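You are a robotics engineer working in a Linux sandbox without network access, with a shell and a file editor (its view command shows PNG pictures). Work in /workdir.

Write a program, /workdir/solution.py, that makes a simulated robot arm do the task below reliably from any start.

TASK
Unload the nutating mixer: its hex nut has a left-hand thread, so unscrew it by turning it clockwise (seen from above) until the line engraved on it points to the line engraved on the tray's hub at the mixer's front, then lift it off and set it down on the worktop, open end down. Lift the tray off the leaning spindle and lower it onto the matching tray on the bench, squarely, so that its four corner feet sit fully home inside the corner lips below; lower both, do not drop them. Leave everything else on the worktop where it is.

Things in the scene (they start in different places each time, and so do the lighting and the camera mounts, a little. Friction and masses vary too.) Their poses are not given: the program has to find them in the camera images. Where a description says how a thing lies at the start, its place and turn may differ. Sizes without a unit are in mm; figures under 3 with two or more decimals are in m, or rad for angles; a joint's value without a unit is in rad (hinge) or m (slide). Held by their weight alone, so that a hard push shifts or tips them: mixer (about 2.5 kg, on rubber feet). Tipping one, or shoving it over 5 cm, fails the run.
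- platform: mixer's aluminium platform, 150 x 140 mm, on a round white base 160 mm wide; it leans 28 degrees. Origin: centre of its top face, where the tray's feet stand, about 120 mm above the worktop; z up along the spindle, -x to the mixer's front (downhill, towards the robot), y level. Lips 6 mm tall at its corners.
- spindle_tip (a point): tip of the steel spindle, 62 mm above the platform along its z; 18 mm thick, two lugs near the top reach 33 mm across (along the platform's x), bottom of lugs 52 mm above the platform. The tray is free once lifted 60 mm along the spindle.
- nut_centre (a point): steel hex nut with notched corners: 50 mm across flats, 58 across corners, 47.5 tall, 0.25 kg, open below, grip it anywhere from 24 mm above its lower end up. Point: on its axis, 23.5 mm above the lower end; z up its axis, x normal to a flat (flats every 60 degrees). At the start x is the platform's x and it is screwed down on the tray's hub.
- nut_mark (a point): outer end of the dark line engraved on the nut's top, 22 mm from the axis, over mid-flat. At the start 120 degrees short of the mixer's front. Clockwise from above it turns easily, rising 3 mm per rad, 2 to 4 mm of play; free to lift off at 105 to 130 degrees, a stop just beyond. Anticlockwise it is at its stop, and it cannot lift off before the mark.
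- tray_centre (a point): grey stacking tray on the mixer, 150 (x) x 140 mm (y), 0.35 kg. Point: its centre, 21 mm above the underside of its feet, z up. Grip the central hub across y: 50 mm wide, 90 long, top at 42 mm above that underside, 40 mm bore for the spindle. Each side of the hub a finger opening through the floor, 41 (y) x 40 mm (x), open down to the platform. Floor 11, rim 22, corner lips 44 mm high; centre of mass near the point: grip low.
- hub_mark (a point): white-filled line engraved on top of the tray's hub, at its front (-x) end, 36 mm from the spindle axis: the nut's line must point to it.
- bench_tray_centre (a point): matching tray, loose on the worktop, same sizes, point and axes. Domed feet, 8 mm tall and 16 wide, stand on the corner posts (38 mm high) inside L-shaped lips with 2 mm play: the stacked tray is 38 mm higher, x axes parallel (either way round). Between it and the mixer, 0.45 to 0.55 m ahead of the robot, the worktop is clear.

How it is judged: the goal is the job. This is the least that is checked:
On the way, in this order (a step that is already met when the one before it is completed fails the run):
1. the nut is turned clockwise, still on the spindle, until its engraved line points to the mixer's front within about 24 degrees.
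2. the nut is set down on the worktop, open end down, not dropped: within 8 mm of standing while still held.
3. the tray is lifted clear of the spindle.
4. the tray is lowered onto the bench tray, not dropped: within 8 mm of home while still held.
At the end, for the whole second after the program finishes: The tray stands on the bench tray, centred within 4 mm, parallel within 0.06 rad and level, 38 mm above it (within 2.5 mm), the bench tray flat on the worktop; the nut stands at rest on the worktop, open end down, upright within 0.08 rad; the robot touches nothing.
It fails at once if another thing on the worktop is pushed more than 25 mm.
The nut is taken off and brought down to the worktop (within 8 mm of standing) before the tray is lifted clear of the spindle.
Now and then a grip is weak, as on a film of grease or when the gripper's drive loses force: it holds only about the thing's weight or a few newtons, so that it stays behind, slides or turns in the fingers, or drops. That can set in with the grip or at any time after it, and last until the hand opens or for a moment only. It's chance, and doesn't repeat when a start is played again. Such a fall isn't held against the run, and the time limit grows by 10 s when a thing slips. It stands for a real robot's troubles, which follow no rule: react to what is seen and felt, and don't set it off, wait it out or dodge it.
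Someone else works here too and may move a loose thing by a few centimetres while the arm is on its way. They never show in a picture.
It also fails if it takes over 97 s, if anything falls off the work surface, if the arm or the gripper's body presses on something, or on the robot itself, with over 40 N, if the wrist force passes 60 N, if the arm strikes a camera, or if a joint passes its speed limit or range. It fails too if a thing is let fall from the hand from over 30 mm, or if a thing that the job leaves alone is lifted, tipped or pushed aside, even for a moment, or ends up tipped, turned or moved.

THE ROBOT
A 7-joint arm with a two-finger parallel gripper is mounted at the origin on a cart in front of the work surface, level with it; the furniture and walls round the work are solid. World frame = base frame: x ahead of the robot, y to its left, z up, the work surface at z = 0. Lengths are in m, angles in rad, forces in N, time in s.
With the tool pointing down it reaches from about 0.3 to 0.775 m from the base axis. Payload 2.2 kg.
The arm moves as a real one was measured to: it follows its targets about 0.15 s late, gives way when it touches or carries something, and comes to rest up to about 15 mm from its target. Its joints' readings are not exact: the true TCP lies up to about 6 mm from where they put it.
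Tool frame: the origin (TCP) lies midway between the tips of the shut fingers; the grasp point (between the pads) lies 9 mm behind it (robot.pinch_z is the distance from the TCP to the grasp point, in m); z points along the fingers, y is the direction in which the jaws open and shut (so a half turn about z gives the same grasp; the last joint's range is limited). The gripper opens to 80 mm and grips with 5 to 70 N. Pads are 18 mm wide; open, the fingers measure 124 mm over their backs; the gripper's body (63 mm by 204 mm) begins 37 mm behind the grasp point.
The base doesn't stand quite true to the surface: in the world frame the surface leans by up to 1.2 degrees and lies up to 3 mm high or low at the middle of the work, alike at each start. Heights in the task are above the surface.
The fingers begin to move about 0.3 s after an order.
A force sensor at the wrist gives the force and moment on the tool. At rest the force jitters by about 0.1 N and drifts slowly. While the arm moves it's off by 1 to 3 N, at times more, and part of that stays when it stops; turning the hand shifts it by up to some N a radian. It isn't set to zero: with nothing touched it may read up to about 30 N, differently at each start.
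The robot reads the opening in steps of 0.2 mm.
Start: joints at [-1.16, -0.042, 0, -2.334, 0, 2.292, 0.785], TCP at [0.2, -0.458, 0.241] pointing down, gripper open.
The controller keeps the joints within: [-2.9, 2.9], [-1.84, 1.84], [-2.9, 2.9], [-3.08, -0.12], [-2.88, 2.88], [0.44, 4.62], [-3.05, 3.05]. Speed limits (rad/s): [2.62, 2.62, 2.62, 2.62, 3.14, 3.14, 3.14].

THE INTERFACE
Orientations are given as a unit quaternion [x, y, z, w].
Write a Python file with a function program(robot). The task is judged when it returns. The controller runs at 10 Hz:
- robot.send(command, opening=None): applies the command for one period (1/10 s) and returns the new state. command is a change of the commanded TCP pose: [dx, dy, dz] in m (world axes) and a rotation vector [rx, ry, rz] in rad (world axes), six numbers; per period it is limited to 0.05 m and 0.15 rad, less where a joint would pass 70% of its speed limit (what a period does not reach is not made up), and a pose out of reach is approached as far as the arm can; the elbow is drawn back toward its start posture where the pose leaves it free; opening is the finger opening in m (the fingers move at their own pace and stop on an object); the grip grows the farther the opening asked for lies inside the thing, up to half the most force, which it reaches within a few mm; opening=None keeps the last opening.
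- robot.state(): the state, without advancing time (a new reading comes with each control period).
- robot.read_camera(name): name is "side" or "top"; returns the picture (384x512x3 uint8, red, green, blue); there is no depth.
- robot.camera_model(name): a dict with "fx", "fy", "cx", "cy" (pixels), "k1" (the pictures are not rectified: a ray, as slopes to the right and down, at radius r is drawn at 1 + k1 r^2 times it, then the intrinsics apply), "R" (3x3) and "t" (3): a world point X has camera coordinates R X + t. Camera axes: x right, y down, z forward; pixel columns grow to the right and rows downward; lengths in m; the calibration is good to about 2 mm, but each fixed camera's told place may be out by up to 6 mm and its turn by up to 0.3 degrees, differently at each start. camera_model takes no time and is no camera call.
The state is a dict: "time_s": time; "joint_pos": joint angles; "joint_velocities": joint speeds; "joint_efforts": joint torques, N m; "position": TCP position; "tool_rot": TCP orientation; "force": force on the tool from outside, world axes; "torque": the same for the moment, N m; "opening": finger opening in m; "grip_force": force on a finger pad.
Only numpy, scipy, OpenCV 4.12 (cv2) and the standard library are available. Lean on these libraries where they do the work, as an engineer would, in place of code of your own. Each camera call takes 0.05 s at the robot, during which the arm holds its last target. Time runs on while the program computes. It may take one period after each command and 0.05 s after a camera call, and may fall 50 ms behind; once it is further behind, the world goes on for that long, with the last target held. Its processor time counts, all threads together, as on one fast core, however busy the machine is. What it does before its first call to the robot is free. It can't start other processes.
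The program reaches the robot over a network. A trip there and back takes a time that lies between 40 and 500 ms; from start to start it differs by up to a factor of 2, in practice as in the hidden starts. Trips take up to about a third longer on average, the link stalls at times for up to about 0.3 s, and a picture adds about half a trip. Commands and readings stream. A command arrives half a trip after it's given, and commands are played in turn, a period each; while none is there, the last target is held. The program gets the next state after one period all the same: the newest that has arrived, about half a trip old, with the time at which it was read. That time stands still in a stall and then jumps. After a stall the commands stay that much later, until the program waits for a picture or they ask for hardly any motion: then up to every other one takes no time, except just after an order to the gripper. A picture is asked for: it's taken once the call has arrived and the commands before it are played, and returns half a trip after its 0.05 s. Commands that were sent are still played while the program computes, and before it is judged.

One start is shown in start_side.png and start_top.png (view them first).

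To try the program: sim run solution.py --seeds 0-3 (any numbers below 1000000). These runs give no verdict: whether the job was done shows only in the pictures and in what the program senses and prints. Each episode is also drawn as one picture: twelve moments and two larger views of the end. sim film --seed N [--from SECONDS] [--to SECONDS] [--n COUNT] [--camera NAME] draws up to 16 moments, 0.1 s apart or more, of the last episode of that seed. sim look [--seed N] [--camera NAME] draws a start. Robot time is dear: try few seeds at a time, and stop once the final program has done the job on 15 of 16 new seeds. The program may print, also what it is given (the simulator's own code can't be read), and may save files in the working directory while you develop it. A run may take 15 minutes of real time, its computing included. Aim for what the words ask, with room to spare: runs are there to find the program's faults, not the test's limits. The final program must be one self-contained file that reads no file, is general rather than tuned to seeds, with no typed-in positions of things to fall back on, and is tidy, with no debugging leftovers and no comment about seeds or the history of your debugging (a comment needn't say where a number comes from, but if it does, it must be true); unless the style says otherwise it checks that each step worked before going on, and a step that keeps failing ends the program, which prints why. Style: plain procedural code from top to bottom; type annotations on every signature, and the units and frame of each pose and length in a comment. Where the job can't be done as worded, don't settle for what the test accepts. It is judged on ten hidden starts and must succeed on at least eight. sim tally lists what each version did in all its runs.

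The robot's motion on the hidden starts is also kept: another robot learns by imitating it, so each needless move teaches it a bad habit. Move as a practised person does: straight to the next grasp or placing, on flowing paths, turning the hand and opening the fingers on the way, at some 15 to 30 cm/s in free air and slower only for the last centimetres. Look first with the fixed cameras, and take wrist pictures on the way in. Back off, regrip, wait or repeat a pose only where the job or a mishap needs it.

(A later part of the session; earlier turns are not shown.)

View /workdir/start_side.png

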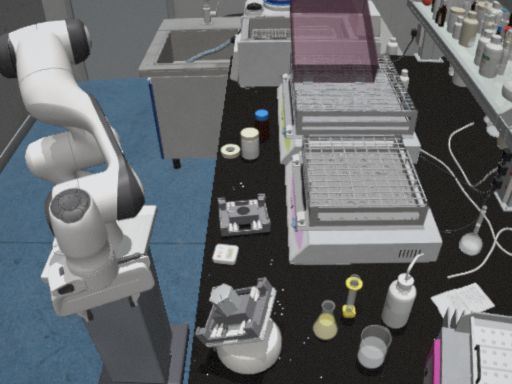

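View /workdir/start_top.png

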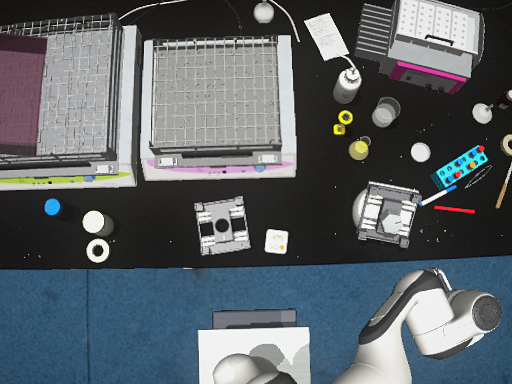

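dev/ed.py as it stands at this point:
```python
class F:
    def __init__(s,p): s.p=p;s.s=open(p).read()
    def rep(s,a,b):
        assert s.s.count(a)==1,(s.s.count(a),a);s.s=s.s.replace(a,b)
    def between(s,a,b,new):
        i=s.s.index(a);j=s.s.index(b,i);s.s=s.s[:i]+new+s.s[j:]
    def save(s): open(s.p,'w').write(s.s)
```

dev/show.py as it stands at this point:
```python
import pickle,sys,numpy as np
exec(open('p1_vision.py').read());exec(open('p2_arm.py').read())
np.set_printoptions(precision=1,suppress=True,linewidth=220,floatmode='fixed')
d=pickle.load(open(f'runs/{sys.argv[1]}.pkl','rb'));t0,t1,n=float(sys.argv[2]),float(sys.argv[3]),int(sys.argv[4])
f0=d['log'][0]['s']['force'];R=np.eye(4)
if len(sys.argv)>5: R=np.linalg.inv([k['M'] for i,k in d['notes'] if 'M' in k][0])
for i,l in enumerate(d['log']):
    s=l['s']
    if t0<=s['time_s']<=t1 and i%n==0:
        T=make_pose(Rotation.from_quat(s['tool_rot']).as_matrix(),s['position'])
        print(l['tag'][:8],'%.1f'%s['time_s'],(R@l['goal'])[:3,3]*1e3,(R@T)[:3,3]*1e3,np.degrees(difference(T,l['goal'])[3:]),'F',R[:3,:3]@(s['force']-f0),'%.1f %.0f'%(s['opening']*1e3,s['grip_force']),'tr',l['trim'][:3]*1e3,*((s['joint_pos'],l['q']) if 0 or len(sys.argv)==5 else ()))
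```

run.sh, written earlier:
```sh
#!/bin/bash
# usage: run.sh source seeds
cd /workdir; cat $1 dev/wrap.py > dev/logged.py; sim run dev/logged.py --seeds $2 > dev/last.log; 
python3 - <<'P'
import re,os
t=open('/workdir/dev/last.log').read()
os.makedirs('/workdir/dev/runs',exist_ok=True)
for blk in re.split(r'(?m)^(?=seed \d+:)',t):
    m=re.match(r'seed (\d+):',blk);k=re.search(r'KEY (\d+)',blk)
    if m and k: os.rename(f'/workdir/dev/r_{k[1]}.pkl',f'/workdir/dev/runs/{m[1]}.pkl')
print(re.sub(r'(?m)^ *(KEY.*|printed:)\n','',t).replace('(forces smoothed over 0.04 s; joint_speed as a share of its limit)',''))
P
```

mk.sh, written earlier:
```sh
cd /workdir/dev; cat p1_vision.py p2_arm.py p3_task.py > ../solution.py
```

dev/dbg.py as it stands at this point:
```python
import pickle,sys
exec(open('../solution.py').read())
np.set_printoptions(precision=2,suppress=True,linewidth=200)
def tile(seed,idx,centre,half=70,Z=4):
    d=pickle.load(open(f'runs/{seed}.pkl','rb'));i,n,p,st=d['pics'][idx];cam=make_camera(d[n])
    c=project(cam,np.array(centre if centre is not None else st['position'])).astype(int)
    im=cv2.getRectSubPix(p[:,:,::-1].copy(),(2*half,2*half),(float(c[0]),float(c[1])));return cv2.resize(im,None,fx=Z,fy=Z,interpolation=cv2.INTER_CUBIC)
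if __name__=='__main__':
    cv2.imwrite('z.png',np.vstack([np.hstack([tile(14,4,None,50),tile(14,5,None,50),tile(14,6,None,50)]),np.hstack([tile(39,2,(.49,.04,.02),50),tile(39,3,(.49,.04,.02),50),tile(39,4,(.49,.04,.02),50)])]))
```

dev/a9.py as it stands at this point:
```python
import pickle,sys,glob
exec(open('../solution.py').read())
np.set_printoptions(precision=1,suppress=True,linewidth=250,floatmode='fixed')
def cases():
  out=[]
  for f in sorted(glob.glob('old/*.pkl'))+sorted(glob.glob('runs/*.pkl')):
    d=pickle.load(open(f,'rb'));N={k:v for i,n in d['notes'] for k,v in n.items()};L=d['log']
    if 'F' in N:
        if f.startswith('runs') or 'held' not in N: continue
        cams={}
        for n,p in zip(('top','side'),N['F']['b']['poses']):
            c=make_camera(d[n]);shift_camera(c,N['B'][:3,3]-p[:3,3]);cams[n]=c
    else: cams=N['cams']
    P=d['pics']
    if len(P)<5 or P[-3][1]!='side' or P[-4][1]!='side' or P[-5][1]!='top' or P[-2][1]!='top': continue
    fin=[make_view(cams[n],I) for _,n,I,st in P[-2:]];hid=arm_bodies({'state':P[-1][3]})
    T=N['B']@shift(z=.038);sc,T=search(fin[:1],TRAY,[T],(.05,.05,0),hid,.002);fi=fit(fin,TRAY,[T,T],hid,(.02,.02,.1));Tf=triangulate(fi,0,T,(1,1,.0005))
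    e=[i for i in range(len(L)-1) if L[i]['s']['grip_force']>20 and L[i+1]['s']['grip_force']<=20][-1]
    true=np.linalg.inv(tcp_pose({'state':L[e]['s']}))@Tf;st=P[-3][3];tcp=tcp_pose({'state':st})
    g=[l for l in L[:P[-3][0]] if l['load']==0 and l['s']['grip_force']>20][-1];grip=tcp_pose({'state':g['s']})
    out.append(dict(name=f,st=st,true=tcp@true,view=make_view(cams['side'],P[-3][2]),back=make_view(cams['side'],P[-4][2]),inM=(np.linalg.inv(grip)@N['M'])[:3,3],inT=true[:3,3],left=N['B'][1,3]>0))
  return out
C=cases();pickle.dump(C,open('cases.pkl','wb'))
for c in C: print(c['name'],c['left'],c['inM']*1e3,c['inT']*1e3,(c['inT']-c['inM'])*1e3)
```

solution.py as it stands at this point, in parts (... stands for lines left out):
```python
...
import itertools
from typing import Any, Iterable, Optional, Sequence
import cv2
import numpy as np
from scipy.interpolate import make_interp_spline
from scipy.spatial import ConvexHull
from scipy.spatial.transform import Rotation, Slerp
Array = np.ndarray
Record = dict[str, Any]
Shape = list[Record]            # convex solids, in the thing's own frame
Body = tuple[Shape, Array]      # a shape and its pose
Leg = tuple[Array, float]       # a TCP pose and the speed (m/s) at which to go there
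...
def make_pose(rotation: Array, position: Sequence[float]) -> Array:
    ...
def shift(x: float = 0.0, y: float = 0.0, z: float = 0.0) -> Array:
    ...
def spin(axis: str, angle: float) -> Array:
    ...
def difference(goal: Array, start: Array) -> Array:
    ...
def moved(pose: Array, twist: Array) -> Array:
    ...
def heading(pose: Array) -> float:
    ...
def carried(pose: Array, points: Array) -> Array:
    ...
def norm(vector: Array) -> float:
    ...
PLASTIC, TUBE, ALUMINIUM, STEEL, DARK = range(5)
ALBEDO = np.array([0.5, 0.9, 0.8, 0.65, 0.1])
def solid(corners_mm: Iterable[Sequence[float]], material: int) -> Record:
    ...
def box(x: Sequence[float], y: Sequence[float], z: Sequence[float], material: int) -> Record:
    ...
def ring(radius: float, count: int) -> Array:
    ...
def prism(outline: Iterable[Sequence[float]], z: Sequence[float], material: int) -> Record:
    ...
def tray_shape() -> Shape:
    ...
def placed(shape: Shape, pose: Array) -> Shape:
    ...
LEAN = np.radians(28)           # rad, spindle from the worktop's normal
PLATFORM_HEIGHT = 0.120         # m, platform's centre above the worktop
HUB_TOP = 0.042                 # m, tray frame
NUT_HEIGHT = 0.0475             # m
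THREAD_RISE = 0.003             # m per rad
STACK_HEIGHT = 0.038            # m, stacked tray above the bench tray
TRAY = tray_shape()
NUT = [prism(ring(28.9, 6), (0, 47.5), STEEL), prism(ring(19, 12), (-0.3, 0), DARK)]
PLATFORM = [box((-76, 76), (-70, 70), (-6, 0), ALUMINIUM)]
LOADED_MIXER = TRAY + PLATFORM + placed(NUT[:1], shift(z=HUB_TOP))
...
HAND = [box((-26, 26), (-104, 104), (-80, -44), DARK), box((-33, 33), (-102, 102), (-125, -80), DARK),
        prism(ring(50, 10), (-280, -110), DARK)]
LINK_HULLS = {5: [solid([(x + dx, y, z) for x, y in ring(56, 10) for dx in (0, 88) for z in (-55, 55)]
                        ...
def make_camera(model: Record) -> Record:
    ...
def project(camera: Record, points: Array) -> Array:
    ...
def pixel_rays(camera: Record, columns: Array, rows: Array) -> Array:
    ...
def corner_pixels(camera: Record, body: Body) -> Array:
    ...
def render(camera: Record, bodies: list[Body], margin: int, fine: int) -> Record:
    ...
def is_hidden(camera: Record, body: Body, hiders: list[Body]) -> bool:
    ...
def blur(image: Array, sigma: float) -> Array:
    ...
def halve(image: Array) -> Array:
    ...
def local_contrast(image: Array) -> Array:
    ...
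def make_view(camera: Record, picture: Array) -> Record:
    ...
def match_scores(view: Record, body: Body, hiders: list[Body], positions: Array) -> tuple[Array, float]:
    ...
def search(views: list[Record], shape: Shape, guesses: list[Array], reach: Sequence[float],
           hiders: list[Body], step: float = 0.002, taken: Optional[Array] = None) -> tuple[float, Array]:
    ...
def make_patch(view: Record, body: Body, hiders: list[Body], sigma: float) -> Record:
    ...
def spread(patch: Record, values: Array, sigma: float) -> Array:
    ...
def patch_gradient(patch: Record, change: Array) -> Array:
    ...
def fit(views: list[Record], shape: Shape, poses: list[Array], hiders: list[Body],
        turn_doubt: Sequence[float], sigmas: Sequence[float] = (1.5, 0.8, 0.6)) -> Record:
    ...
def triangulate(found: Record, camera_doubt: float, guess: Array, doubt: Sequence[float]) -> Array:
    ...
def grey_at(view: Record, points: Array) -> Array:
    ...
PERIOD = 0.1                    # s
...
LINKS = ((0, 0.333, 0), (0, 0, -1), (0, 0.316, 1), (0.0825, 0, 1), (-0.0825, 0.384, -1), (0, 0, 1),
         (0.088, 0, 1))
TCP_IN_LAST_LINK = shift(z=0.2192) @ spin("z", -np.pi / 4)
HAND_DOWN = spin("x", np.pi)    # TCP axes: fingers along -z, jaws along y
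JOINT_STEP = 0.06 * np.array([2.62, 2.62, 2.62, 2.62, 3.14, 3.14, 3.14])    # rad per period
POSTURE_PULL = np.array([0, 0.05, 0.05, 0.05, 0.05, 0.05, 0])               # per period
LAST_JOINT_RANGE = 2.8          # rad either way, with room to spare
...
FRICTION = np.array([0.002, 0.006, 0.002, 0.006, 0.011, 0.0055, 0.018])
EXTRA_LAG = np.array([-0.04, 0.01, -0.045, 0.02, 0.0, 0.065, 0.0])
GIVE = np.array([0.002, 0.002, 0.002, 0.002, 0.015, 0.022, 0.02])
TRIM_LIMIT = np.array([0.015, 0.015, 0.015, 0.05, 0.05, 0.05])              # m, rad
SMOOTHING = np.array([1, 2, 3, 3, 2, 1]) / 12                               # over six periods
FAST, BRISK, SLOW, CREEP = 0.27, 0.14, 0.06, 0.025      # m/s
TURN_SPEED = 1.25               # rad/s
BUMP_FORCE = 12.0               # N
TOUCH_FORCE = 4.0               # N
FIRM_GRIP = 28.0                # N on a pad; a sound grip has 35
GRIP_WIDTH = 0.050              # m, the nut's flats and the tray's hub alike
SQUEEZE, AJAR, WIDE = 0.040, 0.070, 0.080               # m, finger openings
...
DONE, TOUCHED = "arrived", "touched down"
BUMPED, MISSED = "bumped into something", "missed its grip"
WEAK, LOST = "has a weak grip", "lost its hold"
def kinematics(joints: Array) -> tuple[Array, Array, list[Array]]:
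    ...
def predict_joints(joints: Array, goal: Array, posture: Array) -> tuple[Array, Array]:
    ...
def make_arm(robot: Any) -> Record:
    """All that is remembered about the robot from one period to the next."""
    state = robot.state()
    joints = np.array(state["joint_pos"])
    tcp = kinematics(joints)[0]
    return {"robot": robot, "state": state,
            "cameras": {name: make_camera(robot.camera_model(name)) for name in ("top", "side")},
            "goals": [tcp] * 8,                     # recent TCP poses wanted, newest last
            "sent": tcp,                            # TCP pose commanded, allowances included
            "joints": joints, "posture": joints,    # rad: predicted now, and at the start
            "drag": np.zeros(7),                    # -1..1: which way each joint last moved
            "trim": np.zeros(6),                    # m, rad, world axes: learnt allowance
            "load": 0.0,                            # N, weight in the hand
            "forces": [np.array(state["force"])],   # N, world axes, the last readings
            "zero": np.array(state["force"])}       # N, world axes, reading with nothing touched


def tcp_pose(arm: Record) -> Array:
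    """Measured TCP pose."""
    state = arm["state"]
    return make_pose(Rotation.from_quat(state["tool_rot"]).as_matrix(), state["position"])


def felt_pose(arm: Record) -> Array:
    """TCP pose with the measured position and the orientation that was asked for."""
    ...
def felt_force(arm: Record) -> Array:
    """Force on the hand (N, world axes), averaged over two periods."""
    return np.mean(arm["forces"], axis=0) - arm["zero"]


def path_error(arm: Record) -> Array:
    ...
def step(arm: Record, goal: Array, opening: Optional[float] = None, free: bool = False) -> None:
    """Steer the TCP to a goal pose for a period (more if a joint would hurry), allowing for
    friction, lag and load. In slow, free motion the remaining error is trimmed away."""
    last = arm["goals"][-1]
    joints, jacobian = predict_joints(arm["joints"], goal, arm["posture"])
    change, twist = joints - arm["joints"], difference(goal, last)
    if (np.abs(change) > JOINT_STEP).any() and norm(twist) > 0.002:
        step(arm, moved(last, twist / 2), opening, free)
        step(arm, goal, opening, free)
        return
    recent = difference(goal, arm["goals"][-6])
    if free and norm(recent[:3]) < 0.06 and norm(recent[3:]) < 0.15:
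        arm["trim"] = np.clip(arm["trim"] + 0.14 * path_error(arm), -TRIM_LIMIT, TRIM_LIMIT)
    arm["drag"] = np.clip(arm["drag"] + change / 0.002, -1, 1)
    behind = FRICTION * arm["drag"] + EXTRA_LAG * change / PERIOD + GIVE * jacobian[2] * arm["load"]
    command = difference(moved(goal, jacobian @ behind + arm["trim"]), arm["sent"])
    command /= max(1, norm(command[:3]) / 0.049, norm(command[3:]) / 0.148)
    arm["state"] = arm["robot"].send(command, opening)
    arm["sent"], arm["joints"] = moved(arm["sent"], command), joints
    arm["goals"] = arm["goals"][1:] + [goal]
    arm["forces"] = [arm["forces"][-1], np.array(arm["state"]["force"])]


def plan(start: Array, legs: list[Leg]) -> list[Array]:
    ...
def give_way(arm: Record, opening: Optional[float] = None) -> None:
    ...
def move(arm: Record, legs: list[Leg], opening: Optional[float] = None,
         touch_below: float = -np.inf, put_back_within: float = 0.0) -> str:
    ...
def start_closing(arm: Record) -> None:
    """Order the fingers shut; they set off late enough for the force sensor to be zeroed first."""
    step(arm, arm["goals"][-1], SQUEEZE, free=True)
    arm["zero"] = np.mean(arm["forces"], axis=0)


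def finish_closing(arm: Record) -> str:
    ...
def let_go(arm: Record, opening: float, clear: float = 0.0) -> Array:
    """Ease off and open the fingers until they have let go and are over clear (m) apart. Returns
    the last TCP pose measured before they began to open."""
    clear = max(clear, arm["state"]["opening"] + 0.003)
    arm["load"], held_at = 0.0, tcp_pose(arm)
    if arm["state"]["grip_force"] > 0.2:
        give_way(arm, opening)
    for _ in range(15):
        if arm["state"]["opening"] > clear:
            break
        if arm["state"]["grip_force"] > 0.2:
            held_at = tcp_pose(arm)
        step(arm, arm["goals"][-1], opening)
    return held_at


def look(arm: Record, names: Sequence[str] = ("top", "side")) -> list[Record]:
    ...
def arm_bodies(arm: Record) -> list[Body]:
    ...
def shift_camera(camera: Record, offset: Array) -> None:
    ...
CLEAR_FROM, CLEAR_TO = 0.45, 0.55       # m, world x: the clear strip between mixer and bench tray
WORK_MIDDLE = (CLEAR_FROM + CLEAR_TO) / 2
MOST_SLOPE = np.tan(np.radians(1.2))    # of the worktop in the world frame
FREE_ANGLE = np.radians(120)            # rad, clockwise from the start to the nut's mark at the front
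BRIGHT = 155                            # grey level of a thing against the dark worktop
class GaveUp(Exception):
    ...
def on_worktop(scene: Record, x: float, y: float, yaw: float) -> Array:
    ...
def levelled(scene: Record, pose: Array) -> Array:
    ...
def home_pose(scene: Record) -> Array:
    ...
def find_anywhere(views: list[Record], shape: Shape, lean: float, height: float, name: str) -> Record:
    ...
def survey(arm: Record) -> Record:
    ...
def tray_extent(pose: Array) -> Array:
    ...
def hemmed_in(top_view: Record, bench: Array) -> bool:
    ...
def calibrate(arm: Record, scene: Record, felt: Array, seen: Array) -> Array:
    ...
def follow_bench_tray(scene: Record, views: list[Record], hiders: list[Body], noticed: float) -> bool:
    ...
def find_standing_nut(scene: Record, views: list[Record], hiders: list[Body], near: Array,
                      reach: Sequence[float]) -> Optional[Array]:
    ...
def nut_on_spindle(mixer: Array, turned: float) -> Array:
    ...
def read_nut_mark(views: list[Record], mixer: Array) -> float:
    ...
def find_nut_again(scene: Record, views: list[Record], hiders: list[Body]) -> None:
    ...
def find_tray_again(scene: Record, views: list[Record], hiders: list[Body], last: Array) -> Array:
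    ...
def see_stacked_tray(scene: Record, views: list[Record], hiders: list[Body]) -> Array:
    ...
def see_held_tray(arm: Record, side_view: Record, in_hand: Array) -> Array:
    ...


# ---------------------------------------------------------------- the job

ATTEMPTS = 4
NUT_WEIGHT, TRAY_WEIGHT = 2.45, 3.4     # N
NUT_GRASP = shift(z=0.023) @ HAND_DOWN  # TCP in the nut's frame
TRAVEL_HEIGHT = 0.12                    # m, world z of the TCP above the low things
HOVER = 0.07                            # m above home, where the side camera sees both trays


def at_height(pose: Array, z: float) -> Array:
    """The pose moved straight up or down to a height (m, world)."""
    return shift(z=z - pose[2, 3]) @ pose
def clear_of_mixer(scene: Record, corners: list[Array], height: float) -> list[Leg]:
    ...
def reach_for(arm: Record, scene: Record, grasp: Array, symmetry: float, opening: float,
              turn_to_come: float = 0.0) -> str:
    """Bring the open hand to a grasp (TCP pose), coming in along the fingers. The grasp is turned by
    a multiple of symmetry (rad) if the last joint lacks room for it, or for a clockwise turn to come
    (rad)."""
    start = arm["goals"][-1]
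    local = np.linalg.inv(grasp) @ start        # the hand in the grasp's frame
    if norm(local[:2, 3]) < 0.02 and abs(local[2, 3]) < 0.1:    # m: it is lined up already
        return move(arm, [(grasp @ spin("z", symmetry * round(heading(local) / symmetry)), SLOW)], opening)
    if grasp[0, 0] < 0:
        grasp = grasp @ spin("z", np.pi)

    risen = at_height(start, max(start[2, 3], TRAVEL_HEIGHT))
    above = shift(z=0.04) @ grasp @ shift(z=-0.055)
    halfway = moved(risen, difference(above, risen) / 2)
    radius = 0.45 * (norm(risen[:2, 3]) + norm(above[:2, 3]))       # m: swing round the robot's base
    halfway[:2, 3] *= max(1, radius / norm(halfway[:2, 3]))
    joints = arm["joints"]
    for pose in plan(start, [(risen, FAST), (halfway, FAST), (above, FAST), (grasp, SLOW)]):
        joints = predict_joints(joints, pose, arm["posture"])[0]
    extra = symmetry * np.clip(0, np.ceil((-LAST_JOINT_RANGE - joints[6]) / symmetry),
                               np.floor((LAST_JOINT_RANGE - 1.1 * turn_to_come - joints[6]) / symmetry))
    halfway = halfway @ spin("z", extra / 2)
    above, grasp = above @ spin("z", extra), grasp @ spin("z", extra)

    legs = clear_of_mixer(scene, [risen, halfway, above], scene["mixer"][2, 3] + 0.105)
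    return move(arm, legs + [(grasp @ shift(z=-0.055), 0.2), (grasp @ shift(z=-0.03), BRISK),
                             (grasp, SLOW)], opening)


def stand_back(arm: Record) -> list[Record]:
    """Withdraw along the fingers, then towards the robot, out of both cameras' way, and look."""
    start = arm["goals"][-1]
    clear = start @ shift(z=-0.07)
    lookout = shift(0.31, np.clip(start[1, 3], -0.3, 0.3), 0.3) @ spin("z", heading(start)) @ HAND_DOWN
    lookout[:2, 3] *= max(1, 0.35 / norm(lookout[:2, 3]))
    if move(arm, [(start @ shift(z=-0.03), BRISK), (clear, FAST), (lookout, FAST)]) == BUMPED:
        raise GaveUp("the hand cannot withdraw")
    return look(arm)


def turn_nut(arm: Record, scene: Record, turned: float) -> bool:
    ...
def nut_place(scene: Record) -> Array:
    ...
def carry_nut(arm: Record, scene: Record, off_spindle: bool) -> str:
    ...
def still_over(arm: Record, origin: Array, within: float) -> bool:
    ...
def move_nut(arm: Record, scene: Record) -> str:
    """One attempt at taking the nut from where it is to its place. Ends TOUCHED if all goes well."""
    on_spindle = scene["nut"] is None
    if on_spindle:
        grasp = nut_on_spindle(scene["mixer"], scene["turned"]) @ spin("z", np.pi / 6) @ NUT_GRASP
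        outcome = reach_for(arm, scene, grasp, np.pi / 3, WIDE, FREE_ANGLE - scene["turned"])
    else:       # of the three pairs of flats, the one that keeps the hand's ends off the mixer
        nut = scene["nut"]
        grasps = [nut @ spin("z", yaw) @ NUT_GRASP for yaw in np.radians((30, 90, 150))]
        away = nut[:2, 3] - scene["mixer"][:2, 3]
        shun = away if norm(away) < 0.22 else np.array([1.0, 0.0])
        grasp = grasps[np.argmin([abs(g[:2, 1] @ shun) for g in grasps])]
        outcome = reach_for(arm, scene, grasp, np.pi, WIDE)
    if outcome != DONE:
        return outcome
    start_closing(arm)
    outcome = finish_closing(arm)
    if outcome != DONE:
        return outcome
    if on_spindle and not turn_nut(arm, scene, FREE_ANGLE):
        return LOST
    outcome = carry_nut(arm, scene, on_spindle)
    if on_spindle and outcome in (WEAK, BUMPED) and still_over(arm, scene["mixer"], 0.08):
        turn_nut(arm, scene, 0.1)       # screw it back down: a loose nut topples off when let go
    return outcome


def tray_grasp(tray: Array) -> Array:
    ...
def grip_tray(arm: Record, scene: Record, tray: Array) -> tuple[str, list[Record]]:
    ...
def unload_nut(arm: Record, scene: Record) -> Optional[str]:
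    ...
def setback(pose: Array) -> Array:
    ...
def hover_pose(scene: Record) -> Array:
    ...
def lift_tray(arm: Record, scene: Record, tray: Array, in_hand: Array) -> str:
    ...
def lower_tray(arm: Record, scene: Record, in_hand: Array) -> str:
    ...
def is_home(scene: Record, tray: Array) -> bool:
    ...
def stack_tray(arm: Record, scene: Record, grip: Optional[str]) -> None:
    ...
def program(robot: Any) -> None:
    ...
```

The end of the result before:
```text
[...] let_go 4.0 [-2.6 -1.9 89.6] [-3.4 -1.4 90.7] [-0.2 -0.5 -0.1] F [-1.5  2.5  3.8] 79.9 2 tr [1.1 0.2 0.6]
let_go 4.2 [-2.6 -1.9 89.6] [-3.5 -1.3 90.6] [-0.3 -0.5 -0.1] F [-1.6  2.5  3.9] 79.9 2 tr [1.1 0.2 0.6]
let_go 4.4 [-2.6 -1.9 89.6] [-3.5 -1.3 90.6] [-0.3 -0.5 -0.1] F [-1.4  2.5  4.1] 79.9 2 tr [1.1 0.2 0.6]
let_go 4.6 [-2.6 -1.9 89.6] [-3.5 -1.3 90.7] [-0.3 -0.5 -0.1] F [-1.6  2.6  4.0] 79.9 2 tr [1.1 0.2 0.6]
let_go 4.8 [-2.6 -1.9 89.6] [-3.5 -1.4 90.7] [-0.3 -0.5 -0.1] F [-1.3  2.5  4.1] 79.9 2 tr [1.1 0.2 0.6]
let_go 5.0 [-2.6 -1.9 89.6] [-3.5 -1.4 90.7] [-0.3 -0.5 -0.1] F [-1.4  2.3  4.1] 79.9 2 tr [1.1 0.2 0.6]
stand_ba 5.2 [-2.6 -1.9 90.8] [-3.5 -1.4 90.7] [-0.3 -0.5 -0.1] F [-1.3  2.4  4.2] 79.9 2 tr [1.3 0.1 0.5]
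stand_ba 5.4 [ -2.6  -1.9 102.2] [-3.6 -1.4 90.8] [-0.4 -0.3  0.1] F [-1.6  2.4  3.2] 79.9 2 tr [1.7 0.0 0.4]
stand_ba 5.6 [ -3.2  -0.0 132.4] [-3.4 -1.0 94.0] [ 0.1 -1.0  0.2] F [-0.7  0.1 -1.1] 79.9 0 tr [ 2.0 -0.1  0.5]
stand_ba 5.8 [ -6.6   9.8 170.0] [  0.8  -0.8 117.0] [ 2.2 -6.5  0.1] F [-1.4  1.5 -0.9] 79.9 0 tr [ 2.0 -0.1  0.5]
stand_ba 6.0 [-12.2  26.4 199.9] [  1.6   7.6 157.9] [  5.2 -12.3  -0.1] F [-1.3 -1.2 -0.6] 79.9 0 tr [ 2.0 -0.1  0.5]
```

```bash
cd /workdir/dev; cat > a13.py <<'E'
import pickle,glob
exec(open('../solution.py').read())
np.set_printoptions(precision=1,suppress=True,linewidth=200,floatmode='fixed')
R=[]
for f in sorted(glob.glob('runs/*.pkl'),key=lambda f:int(f[5:-4])):
    d=pickle.load(open(f,'rb'));n=[k for i,k in d['notes'] if 'M' in k]
    if 'scene' not in n[0]: continue
    M=n[0]['M'];iM=np.linalg.inv(M);P=[(l['tag'],iM@tcp_pose({'state':l['s']})) for l in d['log']]
    A=np.array([p[:3,3] for t,p in P]);k=next(i for i in range(len(A)) if A[i,2]<.093 and norm(A[i,:2])<.03)
    U=[p for t,p in P if t in('unscrew','turn_nut')][:22]
    if len(U)<20: print(f,A[k]*1e3,P[k][1][:2,1]);continue
    L=np.array([(*p[:2,1],p[:2,1]@p[:2,3]) for p in U]);ax=np.linalg.lstsq(L[:,:2],L[:,2],rcond=None)[0];j=U[0][:2,1]*np.sign(U[0][1,1])
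    print(f[5:-4].rjust(3),M[:2,3]*1e3,'%3.0f'%np.degrees(heading(M)),'pass',A[k,:2]*1e3,'grip',U[0][:3,3]*1e3,'axis',ax*1e3,'jaw',j,'miss %.1f'%(j@(U[0][:2,3]-A[k,:2])*1e3),'along %.1f'%(j@U[0][:2,3]*1e3))
    R.append((M[1,3],*A[k,:2]*1e3,*ax*1e3,j@(U[0][:2,3]-A[k,:2])*1e3))
R=np.array(R)
for m in (R[:,0]<0,R[:,0]>0): print(R[m].mean(0),R[m].std(0))
E
python3 a13.py; python3 - <<'E'
import pickle,numpy as np
d=pickle.load(open('/workdir/dev/runs/103.pkl','rb'))
from scipy.spatial.transform import Rotation as Ro
np.set_printoptions(precision=2,suppress=True)
L=[l['s'] for l in d['log'] if 2.9<l['s']['time_s']<4.1]
for s in L:
    Rm=Ro.from_quat(s['tool_rot']).as_matrix();print(s['time_s'],Rm.T@(s['force']-L[0]['force']),Rm.T@(s['torque']-L[0]['torque']))
E
```

```text
  0 [492.3 219.2] -18 pass [-3.9 -1.8] grip [ 1.3  0.5 65.5] axis [ 5.5 -0.1] jaw [0.5 0.9] miss 4.6 along 1.1
  2 [473.9 302.4] -15 pass [-3.5 -2.6] grip [ 0.6  0.2 66.1] axis [ 1.8 -0.6] jaw [0.5 0.9] miss 4.4 along 0.5
  7 [ 507.7 -292.7] -10 pass [-4.5 -0.5] grip [ 3.1 -3.0 66.5] axis [ 8.5 -2.2] jaw [-0.5  0.9] miss -5.9 along -4.1
 12 [ 457.7 -344.3] -12 pass [-4.5  0.3] grip [ 4.4 -5.3 66.8] axis [10.0 -4.5] jaw [-0.5  0.9] miss -9.3 along -6.8
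 13 [ 501.9 -199.8]  -9 pass [-3.7 -1.1] grip [ 2.8 -3.2 66.7] axis [ 8.1 -1.6] jaw [-0.5  0.9] miss -5.1 along -4.1
 14 [ 595.7 -198.6]  11 pass [-5.0  0.5] grip [ 3.7 -5.3 66.6] axis [ 6.3 -6.1] jaw [-0.5  0.9] miss -9.4 along -6.4
 15 [527.1 291.8] -17 pass [-4.4 -1.7] grip [ 1.4  0.7 65.6] axis [ 4.7 -0.7] jaw [0.5 0.9] miss 5.0 along 1.3
 16 [ 522.0 -249.3]  -6 pass [-4.5 -0.1] grip [ 1.0  0.9 65.8] axis [6.4 2.5] jaw [-0.5  0.9] miss -1.9 along 0.3
 17 [476.5 236.2]  -6 pass [-4.3 -2.1] grip [ 2.9  1.9 66.2] axis [6.5 0.6] jaw [0.5 0.9] miss 7.1 along 3.1
 18 [ 477.0 -158.1] -16 pass [-1.6 -3.8] grip [ 4.1 -6.3 66.2] axis [ 8.9 -4.5] jaw [-0.5  0.9] miss -5.0 along -7.5
 19 [ 471.2 -188.9] -16 pass [-2.5 -3.6] grip [ 4.8 -5.3 66.3] axis [ 8.0 -5.0] jaw [-0.5  0.9] miss -5.2 along -7.0
 21 [455.0 225.3] -15 pass [-4.4 -1.8] grip [ 1.0 -1.7 65.4] axis [ 2.7 -2.8] jaw [0.5 0.9] miss 2.8 along -1.0
 22 [ 447.7 -308.6]   4 pass [-4.6  1.4] grip [ 2.4 -2.2 67.0] axis [ 5.1 -1.6] jaw [-0.5  0.9] miss -6.6 along -3.1
 23 [437.6 185.9] -15 pass [-3.3  2.2] grip [ 1.9 -2.4 66.0] axis [ 2.0 -2.0] jaw [1.0 0.0] miss 5.2 along 1.9
 24 [ 497.8 -301.9]  -1 pass [-4.4  0.6] grip [ 4.3 -5.2 66.5] axis [ 9.2 -4.8] jaw [-0.5  0.9] miss -9.4 along -6.7
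 25 [463.3 244.5]  -5 pass [-4.9 -1.2] grip [ 1.8  0.1 65.5] axis [ 4.6 -1.1] jaw [0.5 0.9] miss 4.5 along 1.0
 26 [471.7 295.0]   6 pass [-4.7 -0.8] grip [ 1.5  0.4 65.3] axis [ 6.4 -1.1] jaw [0.5 0.9] miss 4.1 along 1.1
 27 [ 465.5 -137.5]  -7 pass [-1.8 -3.3] grip [ 0.4 -0.0 66.4] axis [0.9 0.2] jaw [-0.5  0.9] miss 1.8 along -0.2
 28 [440.4 219.7] -17 pass [-4.2 -1.5] grip [ 1.5 -1.4 65.6] axis [ 4.8 -3.6] jaw [0.5 0.9] miss 3.0 along -0.4
 29 [434.5 293.5]  -9 pass [-4.5 -2.3] grip [ 1.1  0.8 66.2] axis [ 6.4 -0.8] jaw [0.5 0.9] miss 5.5 along 1.3
 30 [454.7 264.1]   2 pass [-5.0 -0.2] grip [ 3.2  1.6 66.3] axis [5.6 0.6] jaw [0.5 0.9] miss 5.6 along 3.0
 31 [ 540.2 -275.8]  -2 pass [-4.8  0.1] grip [ 2.1 -1.9 66.6] axis [ 6.8 -1.5] jaw [-0.5  0.9] miss -5.2 along -2.7
 32 [ 507.1 -312.4]  -7 pass [-4.7 -0.1] grip [ 6.4 -7.9 66.7] axis [ 8.0 -9.0] jaw [-0.5  0.9] miss -12.3 along -10.1
 33 [ 486.9 -228.8] -10 pass [-4.2 -0.7] grip [ 1.9 -1.9 66.7] axis [8.7 0.2] jaw [-0.5  0.9] miss -4.2 along -2.6
 34 [442.3 263.0]   4 pass [-3.0  1.8] grip [ 1.9 -0.9 67.0] axis [3.3 2.1] jaw [-1.0  0.0] miss -4.9 along -1.9
 39 [ 495.3 -122.4]  -7 pass [-2.8 -3.5] grip [ 0.5  1.2 66.3] axis [4.3 2.7] jaw [-0.5  0.9] miss 2.4 along 0.8
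 47 [425.2 367.2] -15 pass [-3.8 -2.7] grip [ 0.3  1.1 65.8] axis [ 3.6 -1.0] jaw [0.5 0.9] miss 5.3 along 1.1
 51 [ 449.8 -278.4] -11 pass [-4.4  0.2] grip [ 3.2 -4.5 66.9] axis [10.1 -2.8] jaw [-0.5  0.9] miss -7.9 along -5.5
runs/103.pkl [-3.3 -1.4 90.5] [ 0.5 -0.9]
[-0.2 -3.9 -0.9  7.3 -2.5 -5.5] [0.1 1.1 1.7 2.3 3.1 3.9]
[ 0.3 -4.1 -1.1  4.5 -0.8  4.0] [0.0 0.6 1.5 1.6 1.4 2.8]
2.9833 [0. 0. 0.] [0. 0. 0.]
3.0833 [-1.75 -1.64  2.24] [-0.01 -0.02  0.02]
3.1833 [-2.35 -0.46  0.74] [ 0.01 -0.01  0.  ]
3.2833 [ -0.44  -5.52 -14.21] [ 0.63 -0.09  0.04]
3.3833 [ -2.45  -7.17 -14.75] [ 0.84 -0.37  0.09]
3.4833 [ -2.32  -7.47 -18.93] [ 0.8  -0.39  0.11]
3.5833 [ -3.32  -7.55 -18.37] [ 0.77 -0.62  0.15]
3.6833 [-2.73 -4.   -5.78] [ 0.47 -0.47  0.09]
3.7833 [-0.58 -2.73 -2.79] [0.4  0.02 0.01]
3.8833 [-0.58 -2.9  -3.51] [ 0.36 -0.05  0.04]
3.9833 [-0.54 -2.76 -3.28] [ 0.35 -0.05  0.03]
4.0833 [-0.52 -2.76 -3.39] [ 0.36 -0.05  0.04]
```

```bash
cd /workdir/dev; python3 - <<'E'
from ed import F
f=F('p2_arm.py')
f.rep('''            "zero": np''','''            "moments": [np.array(state["torque"])], # N m about the TCP, world axes, likewise
            "zero": np''')
f.rep('''    arm["forces"] = [arm["forces"][-1], np.array(arm["state"]["force"])]
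''','''    arm["forces"] = [arm["forces"][-1], np.array(arm["state"]["force"])]
    arm["moments"] = arm["moments"][-7:] + [np.array(arm["state"]["torque"])]
''')
f.rep('''    clear = max(clear, arm["state"]["opening"] + 0.003)
''','''    clear = min(max(clear, arm["state"]["opening"] + 0.003), opening - 0.003)
''')
f.between('''            "goals": [tcp]''','''

def tcp_pose''','''            "goals": [tcp] * 8,                         # recent TCP poses wanted, newest last
            "sent": tcp,                                # TCP pose commanded, allowances included
            "joints": joints, "posture": joints,        # rad: predicted now, and at the start
            "drag": np.zeros(7),                        # -1..1: which way each joint last moved
            "trim": np.zeros(6),                        # m, rad, world axes: learnt allowance
            "load": 0.0,                                # N, weight in the hand
            "forces": [np.array(state["force"])],       # N, world axes, the last readings
            "moments": [np.array(state["torque"])],     # N m about the TCP, world axes, likewise
            "zero": np.array(state["force"])}           # N, world axes, reading with nothing touched
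''')
f.save()
f=F('p3_task.py')
f.rep('''    return move(arm, legs + [(grasp @ shift(z=-0.055), 0.2), (grasp @ shift(z=-0.03), BRISK),
                             (grasp, SLOW)], opening)
''','''    outcome = move(arm, legs + [(grasp @ shift(z=-0.055), 0.2), (grasp @ shift(z=-0.03), BRISK),
                                (grasp, SLOW)], opening)

    # If one fingertip has landed on the thing, the moment tells which: step that way and go on.
    local = np.linalg.inv(grasp) @ tcp_pose(arm)
    moment = (arm["moments"][-1] - arm["moments"][0]) @ grasp[:3, 0]    # N m, about the TCP's x
    if outcome == BUMPED and norm(local[:3, 3]) < 0.035 and abs(moment) > 0.2:
        grasp = grasp @ shift(y=local[1, 3] - np.sign(moment) * (opening - GRIP_WIDTH) / 2)
        outcome = move(arm, [(grasp @ shift(z=local[2, 3] - 0.008), SLOW), (grasp, SLOW)], opening)
    return outcome
''')
f.rep('''TRAVEL_HEIGHT =''','''NUT_AIM = shift(0.0075, -0.0015)        # m, platform frame: offsets the arm's usual miss on the way in
TRAVEL_HEIGHT =''')
f.rep('''        grasp = nut_on_spindle(scene["mixer"], scene["turned"]) @ spin("z", np.pi / 6) @ NUT_GRASP
        outcome = reach_for(arm, scene, grasp, np.pi / 3, WIDE, FREE_ANGLE - scene["turned"])''','''        nut = nut_on_spindle(scene["mixer"] @ NUT_AIM, scene["turned"])
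        outcome = reach_for(arm, scene, nut @ spin("z", np.pi / 6) @ NUT_GRASP, np.pi / 3, WIDE,
                            FREE_ANGLE - scene["turned"])''')
f.save()
E
sh mk.sh; ./run.sh solution.py 103,12 | grep -v drawn; sed 's/^NUT_AIM = shift(0.0075, -0.0015)/NUT_AIM = shift(-0.002, 0.002)/' ../solution.py > miss.py; python3 a13.py | grep -E "^( 12|103)";  ./run.sh dev/miss.py 103 | grep -v drawn;  python3 a13.py | grep -E "^(103)"
```

```text
seed 103: ran (26.31 s, 0.74 s of it while the program computed)
  peaks : {'wrist_N': 14.67, 'joint_speed': 0.45}; upsets: ['bench_tray was moved 18 mm at 9.3 s']
    0.0 survey M [ 433.3 -311.3  114.2] B [463.4 179.4   5. ] 7 slope [ 0.1 20.9] hem True
    10.9 move touched down z over end 30.3 [2.7 2.8] [-1.8  1.2  8.2]
    15.4 calibrate [ 19.2 -11.6   0.2]
    19.7 see_held_tray [-5.7 -0.8  3.2  0.1 16.9  3.5]
    22.2 move touched down z over end 25.1 [ 0.7 -0.2] [-3.3 -0.2  4.1]
    24.5 is_home True [ 2.3 -0.9  0.5  7.4  0.1  8.1]
    Done: the nut stands on the worktop and the tray sits home on the bench tray.
seed 12: ran (27.23 s, 0.92 s of it while the program computed)
  peaks : {'wrist_N': 13.83, 'joint_speed': 0.51}
    0.0 survey M [ 457.7 -344.3  113. ] B [486.  244.9   5.2] -16 slope [ 0.7 20.9] hem True
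    10.7 move touched down z over end 31.9 [1.8 2.1] [-2.1  0.1  6.4]
    15.4 calibrate [ 8.6 -4.4  1.9]
    20.1 see_held_tray [-1.3  0.4 -1.5  0.1  2.2  4.2]
    22.9 move touched down z over end 22.9 [ 1.3 -0. ] [-3.7 -2.3  4.4]
    25.2 is_home True [ 2.4 -0.4 -0.4  5.2  2.4  6.7]
    Done: the nut stands on the worktop and the tray sits home on the bench tray.
2 run

 12 [ 457.7 -344.3] -12 pass [ 2.8 -1.4] grip [10.0 -2.9 66.6] axis [11.8 -3.1] jaw [-0.5  0.9] miss -5.0 along -7.5
103 [ 433.3 -311.3]  11 pass [3.0 0.2] grip [12.6 -7.6 67.1] axis [  7.2 -11.5] jaw [-0.5  0.9] miss -11.5 along -12.9
seed 103: ran (22.76 s, 1.26 s of it while the program computed)
  peaks : {'wrist_N': 22.58, 'joint_speed': 0.45}
    0.0 survey M [ 433.3 -311.3  114.2] B [463.4 179.4   5. ] 7 slope [ 0.1 20.9] hem True
    3.5 move bumped into something z over end 20.7 [-13.2  -5. ] [-14.2   2.5  13.3]
    4.7 move bumped into something z over end 22.9 [ -7.1 -10.7] [-10.9  -1.8  13.3]
    Nut: the hand bumped into something.
    6.1 find_nut_again 0.05235987755982989 None
    8.2 move bumped into something z over end 20.7 [-13.3  -5. ] [-15.2   2.5  14.8]
    9.4 move bumped into something z over end 22.0 [ -8.  -10.3] [-11.5  -1.3  12.7]
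    Nut: the hand bumped into something.
    10.8 find_nut_again 0.05235987755982989 None
    13.1 move bumped into something z over end 20.4 [-13.3  -4.9] [-15.1   3.2  14.6]
    14.3 move bumped into something z over end 21.6 [-8.2 -9.9] [-11.6  -1.6  12.3]
    Nut: the hand bumped into something.
    15.7 find_nut_again 0.05235987755982989 None
    17.9 move bumped into something z over end 20.2 [-13.   -4.8] [-15.    3.5  14.3]
    19.3 move bumped into something z over end 21.2 [-7.9 -9.8] [-12.7  -0.7  14.2]
    Nut: the hand bumped into something.
    20.7 find_nut_again 0.05235987755982989 None
    Stopped: the nut could not be set down.
1 run
```

```bash
cd /workdir/dev; python3 show.py 103 3.1 5 1 M | cut -c1-125;python3 - <<'E'
import pickle,numpy as np
d=pickle.load(open('/workdir/dev/runs/103.pkl','rb'))
from scipy.spatial.transform import Rotation as Ro
np.set_printoptions(precision=2,suppress=True)
L=[l['s'] for l in d['log'] if 2.6<l['s']['time_s']<4.9];M=d['notes'][0][1]['M']
for s in L:
    Rm=Ro.from_quat(s['tool_rot']).as_matrix();print(s['time_s'],Rm.T@(s['force']-L[0]['force']),Rm.T@(s['torque']-L[0]['torque']),M[:3,:3].T@Rm[:,1])
E
```

```text
reach_fo 3.2 [-2.0  2.0 77.3] [-7.2  3.9 95.1] [ 0.4  0.6 -0.1] F [-1.2 -0.7 -0.1] 79.9 0 tr [-0.0 -0.0  0.0]
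reach_fo 3.3 [-2.0  2.0 72.3] [-5.3  0.6 90.7] [ 0.0  0.2 -0.2] F [-2.9  5.1 15.3] 79.9 8 tr [ 0.7 -0.1  0.3]
reach_fo 3.4 [-2.0  2.0 68.5] [-4.8  0.5 90.4] [ 0.1 -0.2 -0.3] F [-5.4  5.3 15.6] 79.9 8 tr [1.1 0.1 0.5]
reach_fo 3.5 [-4.8  0.5 90.4] [-4.5  0.2 89.8] [ 0.1 -0.6 -0.4] F [-5.7  5.9 20.2] 79.9 10 tr [1.1 0.1 0.5]
reach_fo 3.6 [-5.0  0.9 90.6] [-4.0 -0.1 89.6] [-0.1 -0.8 -0.5] F [-6.7  5.2 18.9] 79.9 9 tr [1.0 0.2 0.6]
reach_fo 3.7 [-5.4  2.2 91.3] [-4.7  0.9 90.5] [-0.2 -0.6 -0.2] F [-3.1  1.8  5.8] 79.9 3 tr [0.8 0.2 0.6]
reach_fo 3.8 [-6.2  4.7 92.5] [-5.6  1.1 91.0] [-0.3 -0.4 -0.0] F [-1.1  1.6  2.8] 79.9 1 tr [0.8 0.2 0.6]
reach_fo 3.9 [-7.2  7.9 93.4] [-5.7  1.2 91.0] [-0.3 -0.2  0.1] F [-0.5  1.6  3.5] 79.9 2 tr [0.9 0.1 0.6]
reach_fo 4.0 [-8.2 11.0 93.2] [-6.1  1.7 91.1] [-0.3 -0.1  0.1] F [-0.5  0.8  3.2] 79.9 2 tr [1.0 0.2 0.6]
reach_fo 4.1 [-8.9 13.3 91.1] [-7.1  3.4 91.3] [-0.2 -0.1  0.1] F [-0.8  0.5  0.1] 79.9 0 tr [1.1 0.2 0.7]
reach_fo 4.2 [-9.2 14.4 87.0] [-7.9  5.6 91.3] [-0.1 -0.0  0.2] F [ 0.7 -1.4  2.7] 79.9 1 tr [1.2 0.3 0.8]
reach_fo 4.3 [-9.3 14.7 81.5] [-8.2  7.3 91.2] [-0.1  0.0  0.2] F [ 0.4 -3.1  4.8] 80.1 2 tr [1.3 0.3 1.1]
reach_fo 4.4 [-9.3 14.7 75.9] [-8.1  7.3 91.1] [-0.1  0.0  0.2] F [-0.5 -3.3  5.6] 80.1 3 tr [1.3 0.2 1.4]
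reach_fo 4.5 [-9.3 14.7 71.2] [-7.5  7.1 90.7] [-0.2 -0.1 -0.1] F [-2.6 -0.5 10.3] 79.9 5 tr [1.3 0.2 1.8]
reach_fo 4.6 [-9.3 14.7 67.8] [-6.9  6.7 90.1] [-0.3 -0.3 -0.5] F [-3.2  0.7 15.2] 79.9 8 tr [1.2 0.3 2.1]
reach_fo 4.7 [-6.9  6.7 90.1] [-6.4  6.2 89.7] [-0.5 -0.6 -0.8] F [-3.7  0.8 18.5] 79.9 9 tr [1.2 0.3 2.1]
let_go 4.8 [-6.4  6.2 89.7] [-5.9  5.7 89.7] [-0.6 -0.8 -0.8] F [-4.8  0.8 15.0] 79.9 7 tr [1.2 0.3 2.1]
stand_ba 4.9 [-6.4  6.2 90.8] [-3.1  7.0 90.9] [-0.5 -0.6 -0.0] F [-1.0 -0.3  0.3] 79.9 0 tr [1.1 0.3 2.1]
stand_ba 5.0 [-6.4  6.2 94.3] [-1.8  6.3 91.8] [-0.5 -0.3  0.1] F [-0.6 -0.4 -0.2] 79.9 0 tr [0.8 0.2 1.7]
2.6583 [0. 0. 0.] [0. 0. 0.] [ 0.37 -0.93  0.02]
2.7583 [ 1.54 -0.16 -0.99] [ 0.02 -0.01  0.01] [ 0.43 -0.9   0.01]
2.8583 [-0.14  1.52  0.15] [ 0.02 -0.05  0.02] [ 0.47 -0.88  0.  ]
2.9583 [-0.01  0.82 -0.17] [ 0.04 -0.08  0.01] [ 0.48 -0.88 -0.  ]
3.0583 [-0.5  -0.19  1.41] [ 0.05 -0.08  0.03] [ 0.49 -0.87 -0.01]
3.1583 [-1.07  1.42  0.14] [ 0.02 -0.08  0.03] [ 0.49 -0.87 -0.01]
3.2583 [  0.35  -4.47 -15.2 ] [ 0.74 -0.12  0.07] [ 0.5  -0.87 -0.  ]
3.3583 [ -1.65  -5.89 -15.5 ] [ 0.9  -0.42  0.12] [ 0.5  -0.87  0.  ]
3.4583 [ -1.49  -6.39 -20.15] [ 0.86 -0.45  0.13] [ 0.49 -0.87  0.01]
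3.5583 [ -2.73  -6.24 -18.95] [ 0.84 -0.71  0.17] [ 0.5  -0.87  0.01]
3.6583 [-1.39 -1.65 -5.69] [ 0.38 -0.51  0.11] [ 0.5  -0.87  0.01]
3.7583 [ 0.21 -0.5  -2.76] [0.25 0.01 0.03] [ 0.5  -0.86  0.01]
3.8583 [ 0.75 -0.22 -3.44] [ 0.16 -0.01  0.04] [ 0.5  -0.86  0.01]
3.9583 [ 0.38  0.49 -3.07] [ 0.12 -0.02  0.05] [ 0.5  -0.86  0.  ]
4.0583 [-0.07  0.62 -0.  ] [-0.06 -0.08  0.05] [ 0.5  -0.86  0.  ]
4.1583 [ 0.24  2.93 -2.58] [-0.39 -0.17  0.07] [ 0.5  -0.86  0.  ]
4.2583 [-0.83  4.33 -4.67] [-0.97 -0.32  0.1 ] [ 0.5  -0.86 -0.  ]
4.3583 [-1.7   4.01 -5.46] [-0.89 -0.48  0.12] [ 0.5  -0.86 -0.  ]
4.4583 [ -2.1    0.57 -10.21] [-0.35 -0.59  0.13] [ 0.5  -0.87  0.  ]
4.5583 [ -2.06  -0.62 -15.15] [-0.26 -0.61  0.12] [ 0.5  -0.87  0.01]
4.6583 [ -2.47  -0.84 -18.45] [-0.37 -0.64  0.13] [ 0.49 -0.87  0.02]
4.7583 [ -3.41  -1.4  -14.93] [-0.09 -0.94  0.17] [ 0.49 -0.87  0.02]
4.8583 [-0.69  1.16 -0.23] [ 0.03 -0.16  0.06] [ 0.5  -0.86  0.01]
```

```bash
cd /workdir/dev; python3 - <<'E'
from ed import F
f=F('p2_arm.py')
f.rep('''            "forces": [np.array(state["force"])],       # N, world axes, the last readings
            "moments": [np.array(state["torque"])],     # N m about the TCP, world axes, likewise
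''','''            "wrenches": np.r_[state["force"], state["torque"]][None],   # N, N m, world axes, newest last
''')
f.rep('''    arm["forces"] = [arm["forces"][-1], np.array(arm["state"]["force"])]
    arm["moments"] = arm["moments"][-7:] + [np.array(arm["state"]["torque"])]
''','''    arm["wrenches"] = np.vstack([arm["wrenches"][-7:], np.r_[arm["state"]["force"], arm["state"]["torque"]]])
''')
f.rep('''    return np.mean(arm["forces"], axis=0) - arm["zero"]
''','''    return arm["wrenches"][-2:, :3].mean(0) - arm["zero"]


def felt_moment(arm: Record) -> Array:
    """Moment about the TCP (N m, TCP axes) that has come onto the hand in the last few periods. The
    sensor gives it about the last link's origin."""
    force, moment = (arm["wrenches"][-1] - arm["wrenches"][0]).reshape(2, 3) @ tcp_pose(arm)[:3, :3]
    return moment - np.cross(TCP_IN_LAST_LINK[:3, 3], force)
''')
f.rep('''arm["zero"] = np.mean(arm["forces"], axis=0)''','''arm["zero"] = arm["zero"] + felt_force(arm)''')
f.save()
f=F('p3_task.py')
f.between('''    local = np.linalg.inv(grasp) @ tcp_pose(arm)
    moment''','def stand_back','''    short, moment = (np.linalg.inv(grasp) @ tcp_pose(arm))[:3, 3], felt_moment(arm)[0]     # grasp frame
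    if outcome == BUMPED and norm(short) < 0.035 and abs(moment) > 0.2:
        raised = shift(z=short[2] - 0.008)
        beside = grasp @ shift(y=short[1] - np.sign(moment) * (opening - GRIP_WIDTH) / 2)
        outcome = move(arm, [(grasp @ raised, SLOW), (beside @ raised, SLOW), (beside, SLOW)], opening)
    return outcome


''')
f.save()
E
sh mk.sh; grep -n '"forces"\|"moments"' ../solution.py; sed 's/^NUT_AIM = shift(0.0075, -0.0015)/NUT_AIM = shift(-0.002, 0.002)/' ../solution.py > miss.py;  ./run.sh dev/miss.py 103 | grep -v drawn;  python3 a13.py | grep -E "^(103)"; python3 show.py 103 3.1 9 2 M | cut -c1-125
```

```text
seed 103: ran (27.82 s, 0.95 s of it while the program computed)
  peaks : {'wrist_N': 22.49, 'joint_speed': 0.45}; upsets: ['bench_tray was moved 18 mm at 10.7 s']
    0.0 survey M [ 433.3 -311.3  114.2] B [463.4 179.4   5. ] 7 slope [ 0.1 20.9] hem True
    3.6 move bumped into something z over end 20.7 [-13.1  -5. ] [-14.1   2.7  13.7]
    12.1 move touched down z over end 30.9 [1.3 2.1] [-1.1  0.8  5.5]
    16.7 calibrate [ 12.2 -12.6   0.6]
    20.9 see_held_tray [-3.7 -0.5  2.1  0.2 13.6  4.1]
    23.7 move touched down z over end 24.3 [1.7 0.1] [-2.8 -0.7  5.5]
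    26.0 is_home True [ 2.7 -1.   0.6  9.2  2.4 17.7]
    Done: the nut stands on the worktop and the tray sits home on the bench tray.
1 run

103 [ 433.3 -311.3]  11 pass [-5.2  0.5] grip [  7.6 -12.4  67.0] axis [  8.2 -13.4] jaw [-0.5  0.9] miss -17.6 along -14.5
reach_fo 3.3 [-2.0  2.0 77.3] [-7.1  3.9 94.3] [ 0.5  0.6 -0.1] F [0.5 0.1 0.2] 79.9 0 tr [-0.0 -0.0  0.0]
reach_fo 3.5 [-2.0  2.0 68.5] [-4.8  0.5 90.3] [ 0.1 -0.3 -0.3] F [-5.1  5.3 16.0] 79.9 8 tr [1.1 0.2 0.5]
reach_fo 3.7 [-4.7  0.6 90.8] [-4.0 -0.1 89.5] [-0.1 -0.9 -0.5] F [-5.7  4.2 16.5] 79.9 8 tr [1.0 0.2 0.6]
reach_fo 3.9 [-2.9 -0.1 93.6] [-5.5  1.1 90.9] [-0.3 -0.3 -0.0] F [-1.1  2.0  2.6] 79.9 1 tr [0.8 0.2 0.6]
reach_fo 4.1 [ 1.3 -4.5 96.2] [-3.7  0.3 91.9] [-0.5 -0.0  0.3] F [-1.2  1.2 -0.7] 79.9 0 tr [1.1 0.1 0.6]
reach_fo 4.3 [ 4.7 -9.7 92.4] [ 3.6 -4.3 95.7] [-0.8 -0.2  0.3] F [-0.2  0.5  0.3] 79.9 0 tr [0.7 0.1 0.6]
reach_fo 4.5 [  5.7 -11.3  82.3] [ 3.8 -8.7 95.5] [-0.8 -0.1 -0.0] F [ 0.3 -0.2 -0.3] 79.9 0 tr [ 0.3 -0.0  0.4]
reach_fo 4.7 [  5.7 -11.3  71.7] [  2.9 -11.2  87.4] [-0.4  0.4  0.1] F [-0.3 -0.5 -0.7] 79.9 0 tr [0.4 0.3 0.4]
reach_fo 4.9 [  5.7 -11.3  66.1] [ 3.2 -9.2 74.8] [0.6 0.9 0.1] F [-0.8  0.3 -0.9] 79.9 0 tr [1.1 0.3 0.7]
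reach_fo 5.1 [  5.7 -11.3  65.0] [ 4.2 -8.9 67.6] [1.2 0.8 0.2] F [-0.5 -0.4  0.4] 79.9 0 tr [ 1.8 -0.2  1.0]
finish_c 5.3 [  5.7 -11.3  65.0] [ 5.7 -9.1 65.9] [1.2 0.5 0.3] F [-0.0  0.1 -0.2] 79.9 0 tr [ 2.0 -0.5  1.1]
finish_c 5.5 [  5.7 -11.3  65.0] [ 6.2 -9.4 66.0] [1.1 0.3 0.3] F [-0.3  0.4 -0.1] 79.3 0 tr [ 2.0 -0.5  1.1]
finish_c 5.7 [  5.7 -11.3  65.0] [ 6.2 -9.5 66.0] [1.1 0.3 0.3] F [-0.6  0.3 -0.0] 61.9 0 tr [ 2.0 -0.5  1.1]
finish_c 5.9 [  5.7 -11.3  65.0] [  7.5 -12.5  67.0] [0.7 0.2 0.1] F [ 0.8 -0.1  2.0] 50.0 35 tr [ 2.0 -0.5  1.1]
turn_nut 6.1 [  7.5 -12.4  67.0] [  7.6 -12.4  67.0] [0.5 0.1 0.6] F [ 0.6 -0.7  2.2] 50.0 35 tr [ 2.0 -0.5  1.1]
turn_nut 6.3 [  7.6 -12.5  67.3] [  8.1 -12.7  67.1] [-2.0 -0.6  5.3] F [-2.1 -0.2 -1.0] 50.0 35 tr [ 2.0 -0.5  1.1]
turn_nut 6.5 [  8.0 -12.6  67.9] [  8.6 -12.7  67.2] [-5.8 -1.7 12.6] F [-0.8  0.3 -2.4] 50.0 35 tr [ 2.0 -0.5  1.1]
turn_nut 6.7 [  8.7 -12.7  68.6] [ 10.2 -13.0  67.4] [-7.9 -2.3 16.6] F [-0.9 -0.6 -1.8] 50.0 35 tr [ 2.0 -0.5  1.1]
turn_nut 6.9 [  9.4 -13.0  69.4] [ 11.3 -13.9  68.0] [-8.4 -2.5 17.3] F [-1.2  0.3 -2.5] 50.0 35 tr [ 2.0 -0.5  1.1]
turn_nut 7.1 [ 10.1 -13.6  70.1] [ 12.5 -14.9  68.7] [-8.6 -2.6 17.3] F [-2.7 -0.7 -2.1] 50.0 35 tr [ 2.0 -0.5  1.1]
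turn_nut 7.3 [ 10.6 -14.3  70.9] [ 12.7 -16.3  69.6] [-8.7 -2.6 17.3] F [-2.4 -2.8 -2.8] 50.0 35 tr [ 2.0 -0.5  1.1]
turn_nut 7.5 [ 10.6 -15.2  71.6] [ 12.6 -17.6  70.5] [-8.8 -2.6 17.2] F [-4.3 -0.9 -1.5] 50.0 35 tr [ 2.0 -0.5  1.1]
turn_nut 7.7 [ 10.5 -15.9  72.4] [ 12.2 -19.0  71.3] [-8.9 -2.5 17.1] F [-4.2 -3.3 -1.4] 50.0 35 tr [ 2.0 -0.5  1.1]
turn_nut 7.9 [ 10.2 -16.8  73.0] [ 11.5 -20.5  72.2] [-7.6 -2.1 14.5] F [-3.9 -2.1 -0.6] 50.0 35 tr [ 2.0 -0.5  1.1]
turn_nut 8.1 [  9.6 -17.6  73.2] [ 10.5 -21.6  72.9] [-4.3 -1.1  7.9] F [-5.3 -3.0 -1.9] 50.0 35 tr [ 2.0 -0.5  1.1]
carry_nu 8.3 [  9.3 -17.9  73.5] [  9.8 -22.1  73.3] [-1.4 -0.4  2.3] F [-4.8 -2.7 -2.3] 50.0 35 tr [ 2.0 -0.5  1.1]
carry_nu 8.5 [  9.3 -17.9  75.3] [  9.7 -22.3  73.4] [-0.6 -0.2  0.7] F [-3.8 -1.9 -2.0] 50.0 35 tr [1.9 0.1 1.1]
carry_nu 8.7 [  9.3 -17.9  79.6] [  9.6 -22.4  73.4] [-0.5 -0.2  0.4] F [-3.7 -1.7 -2.1] 50.0 35 tr [1.6 1.3 1.1]
carry_nu 8.9 [  9.3 -17.9  87.7] [  9.2 -22.0  73.8] [-0.3  0.1  0.1] F [-2.6 -1.1 -2.3] 50.0 35 tr [1.3 2.5 1.1]
```

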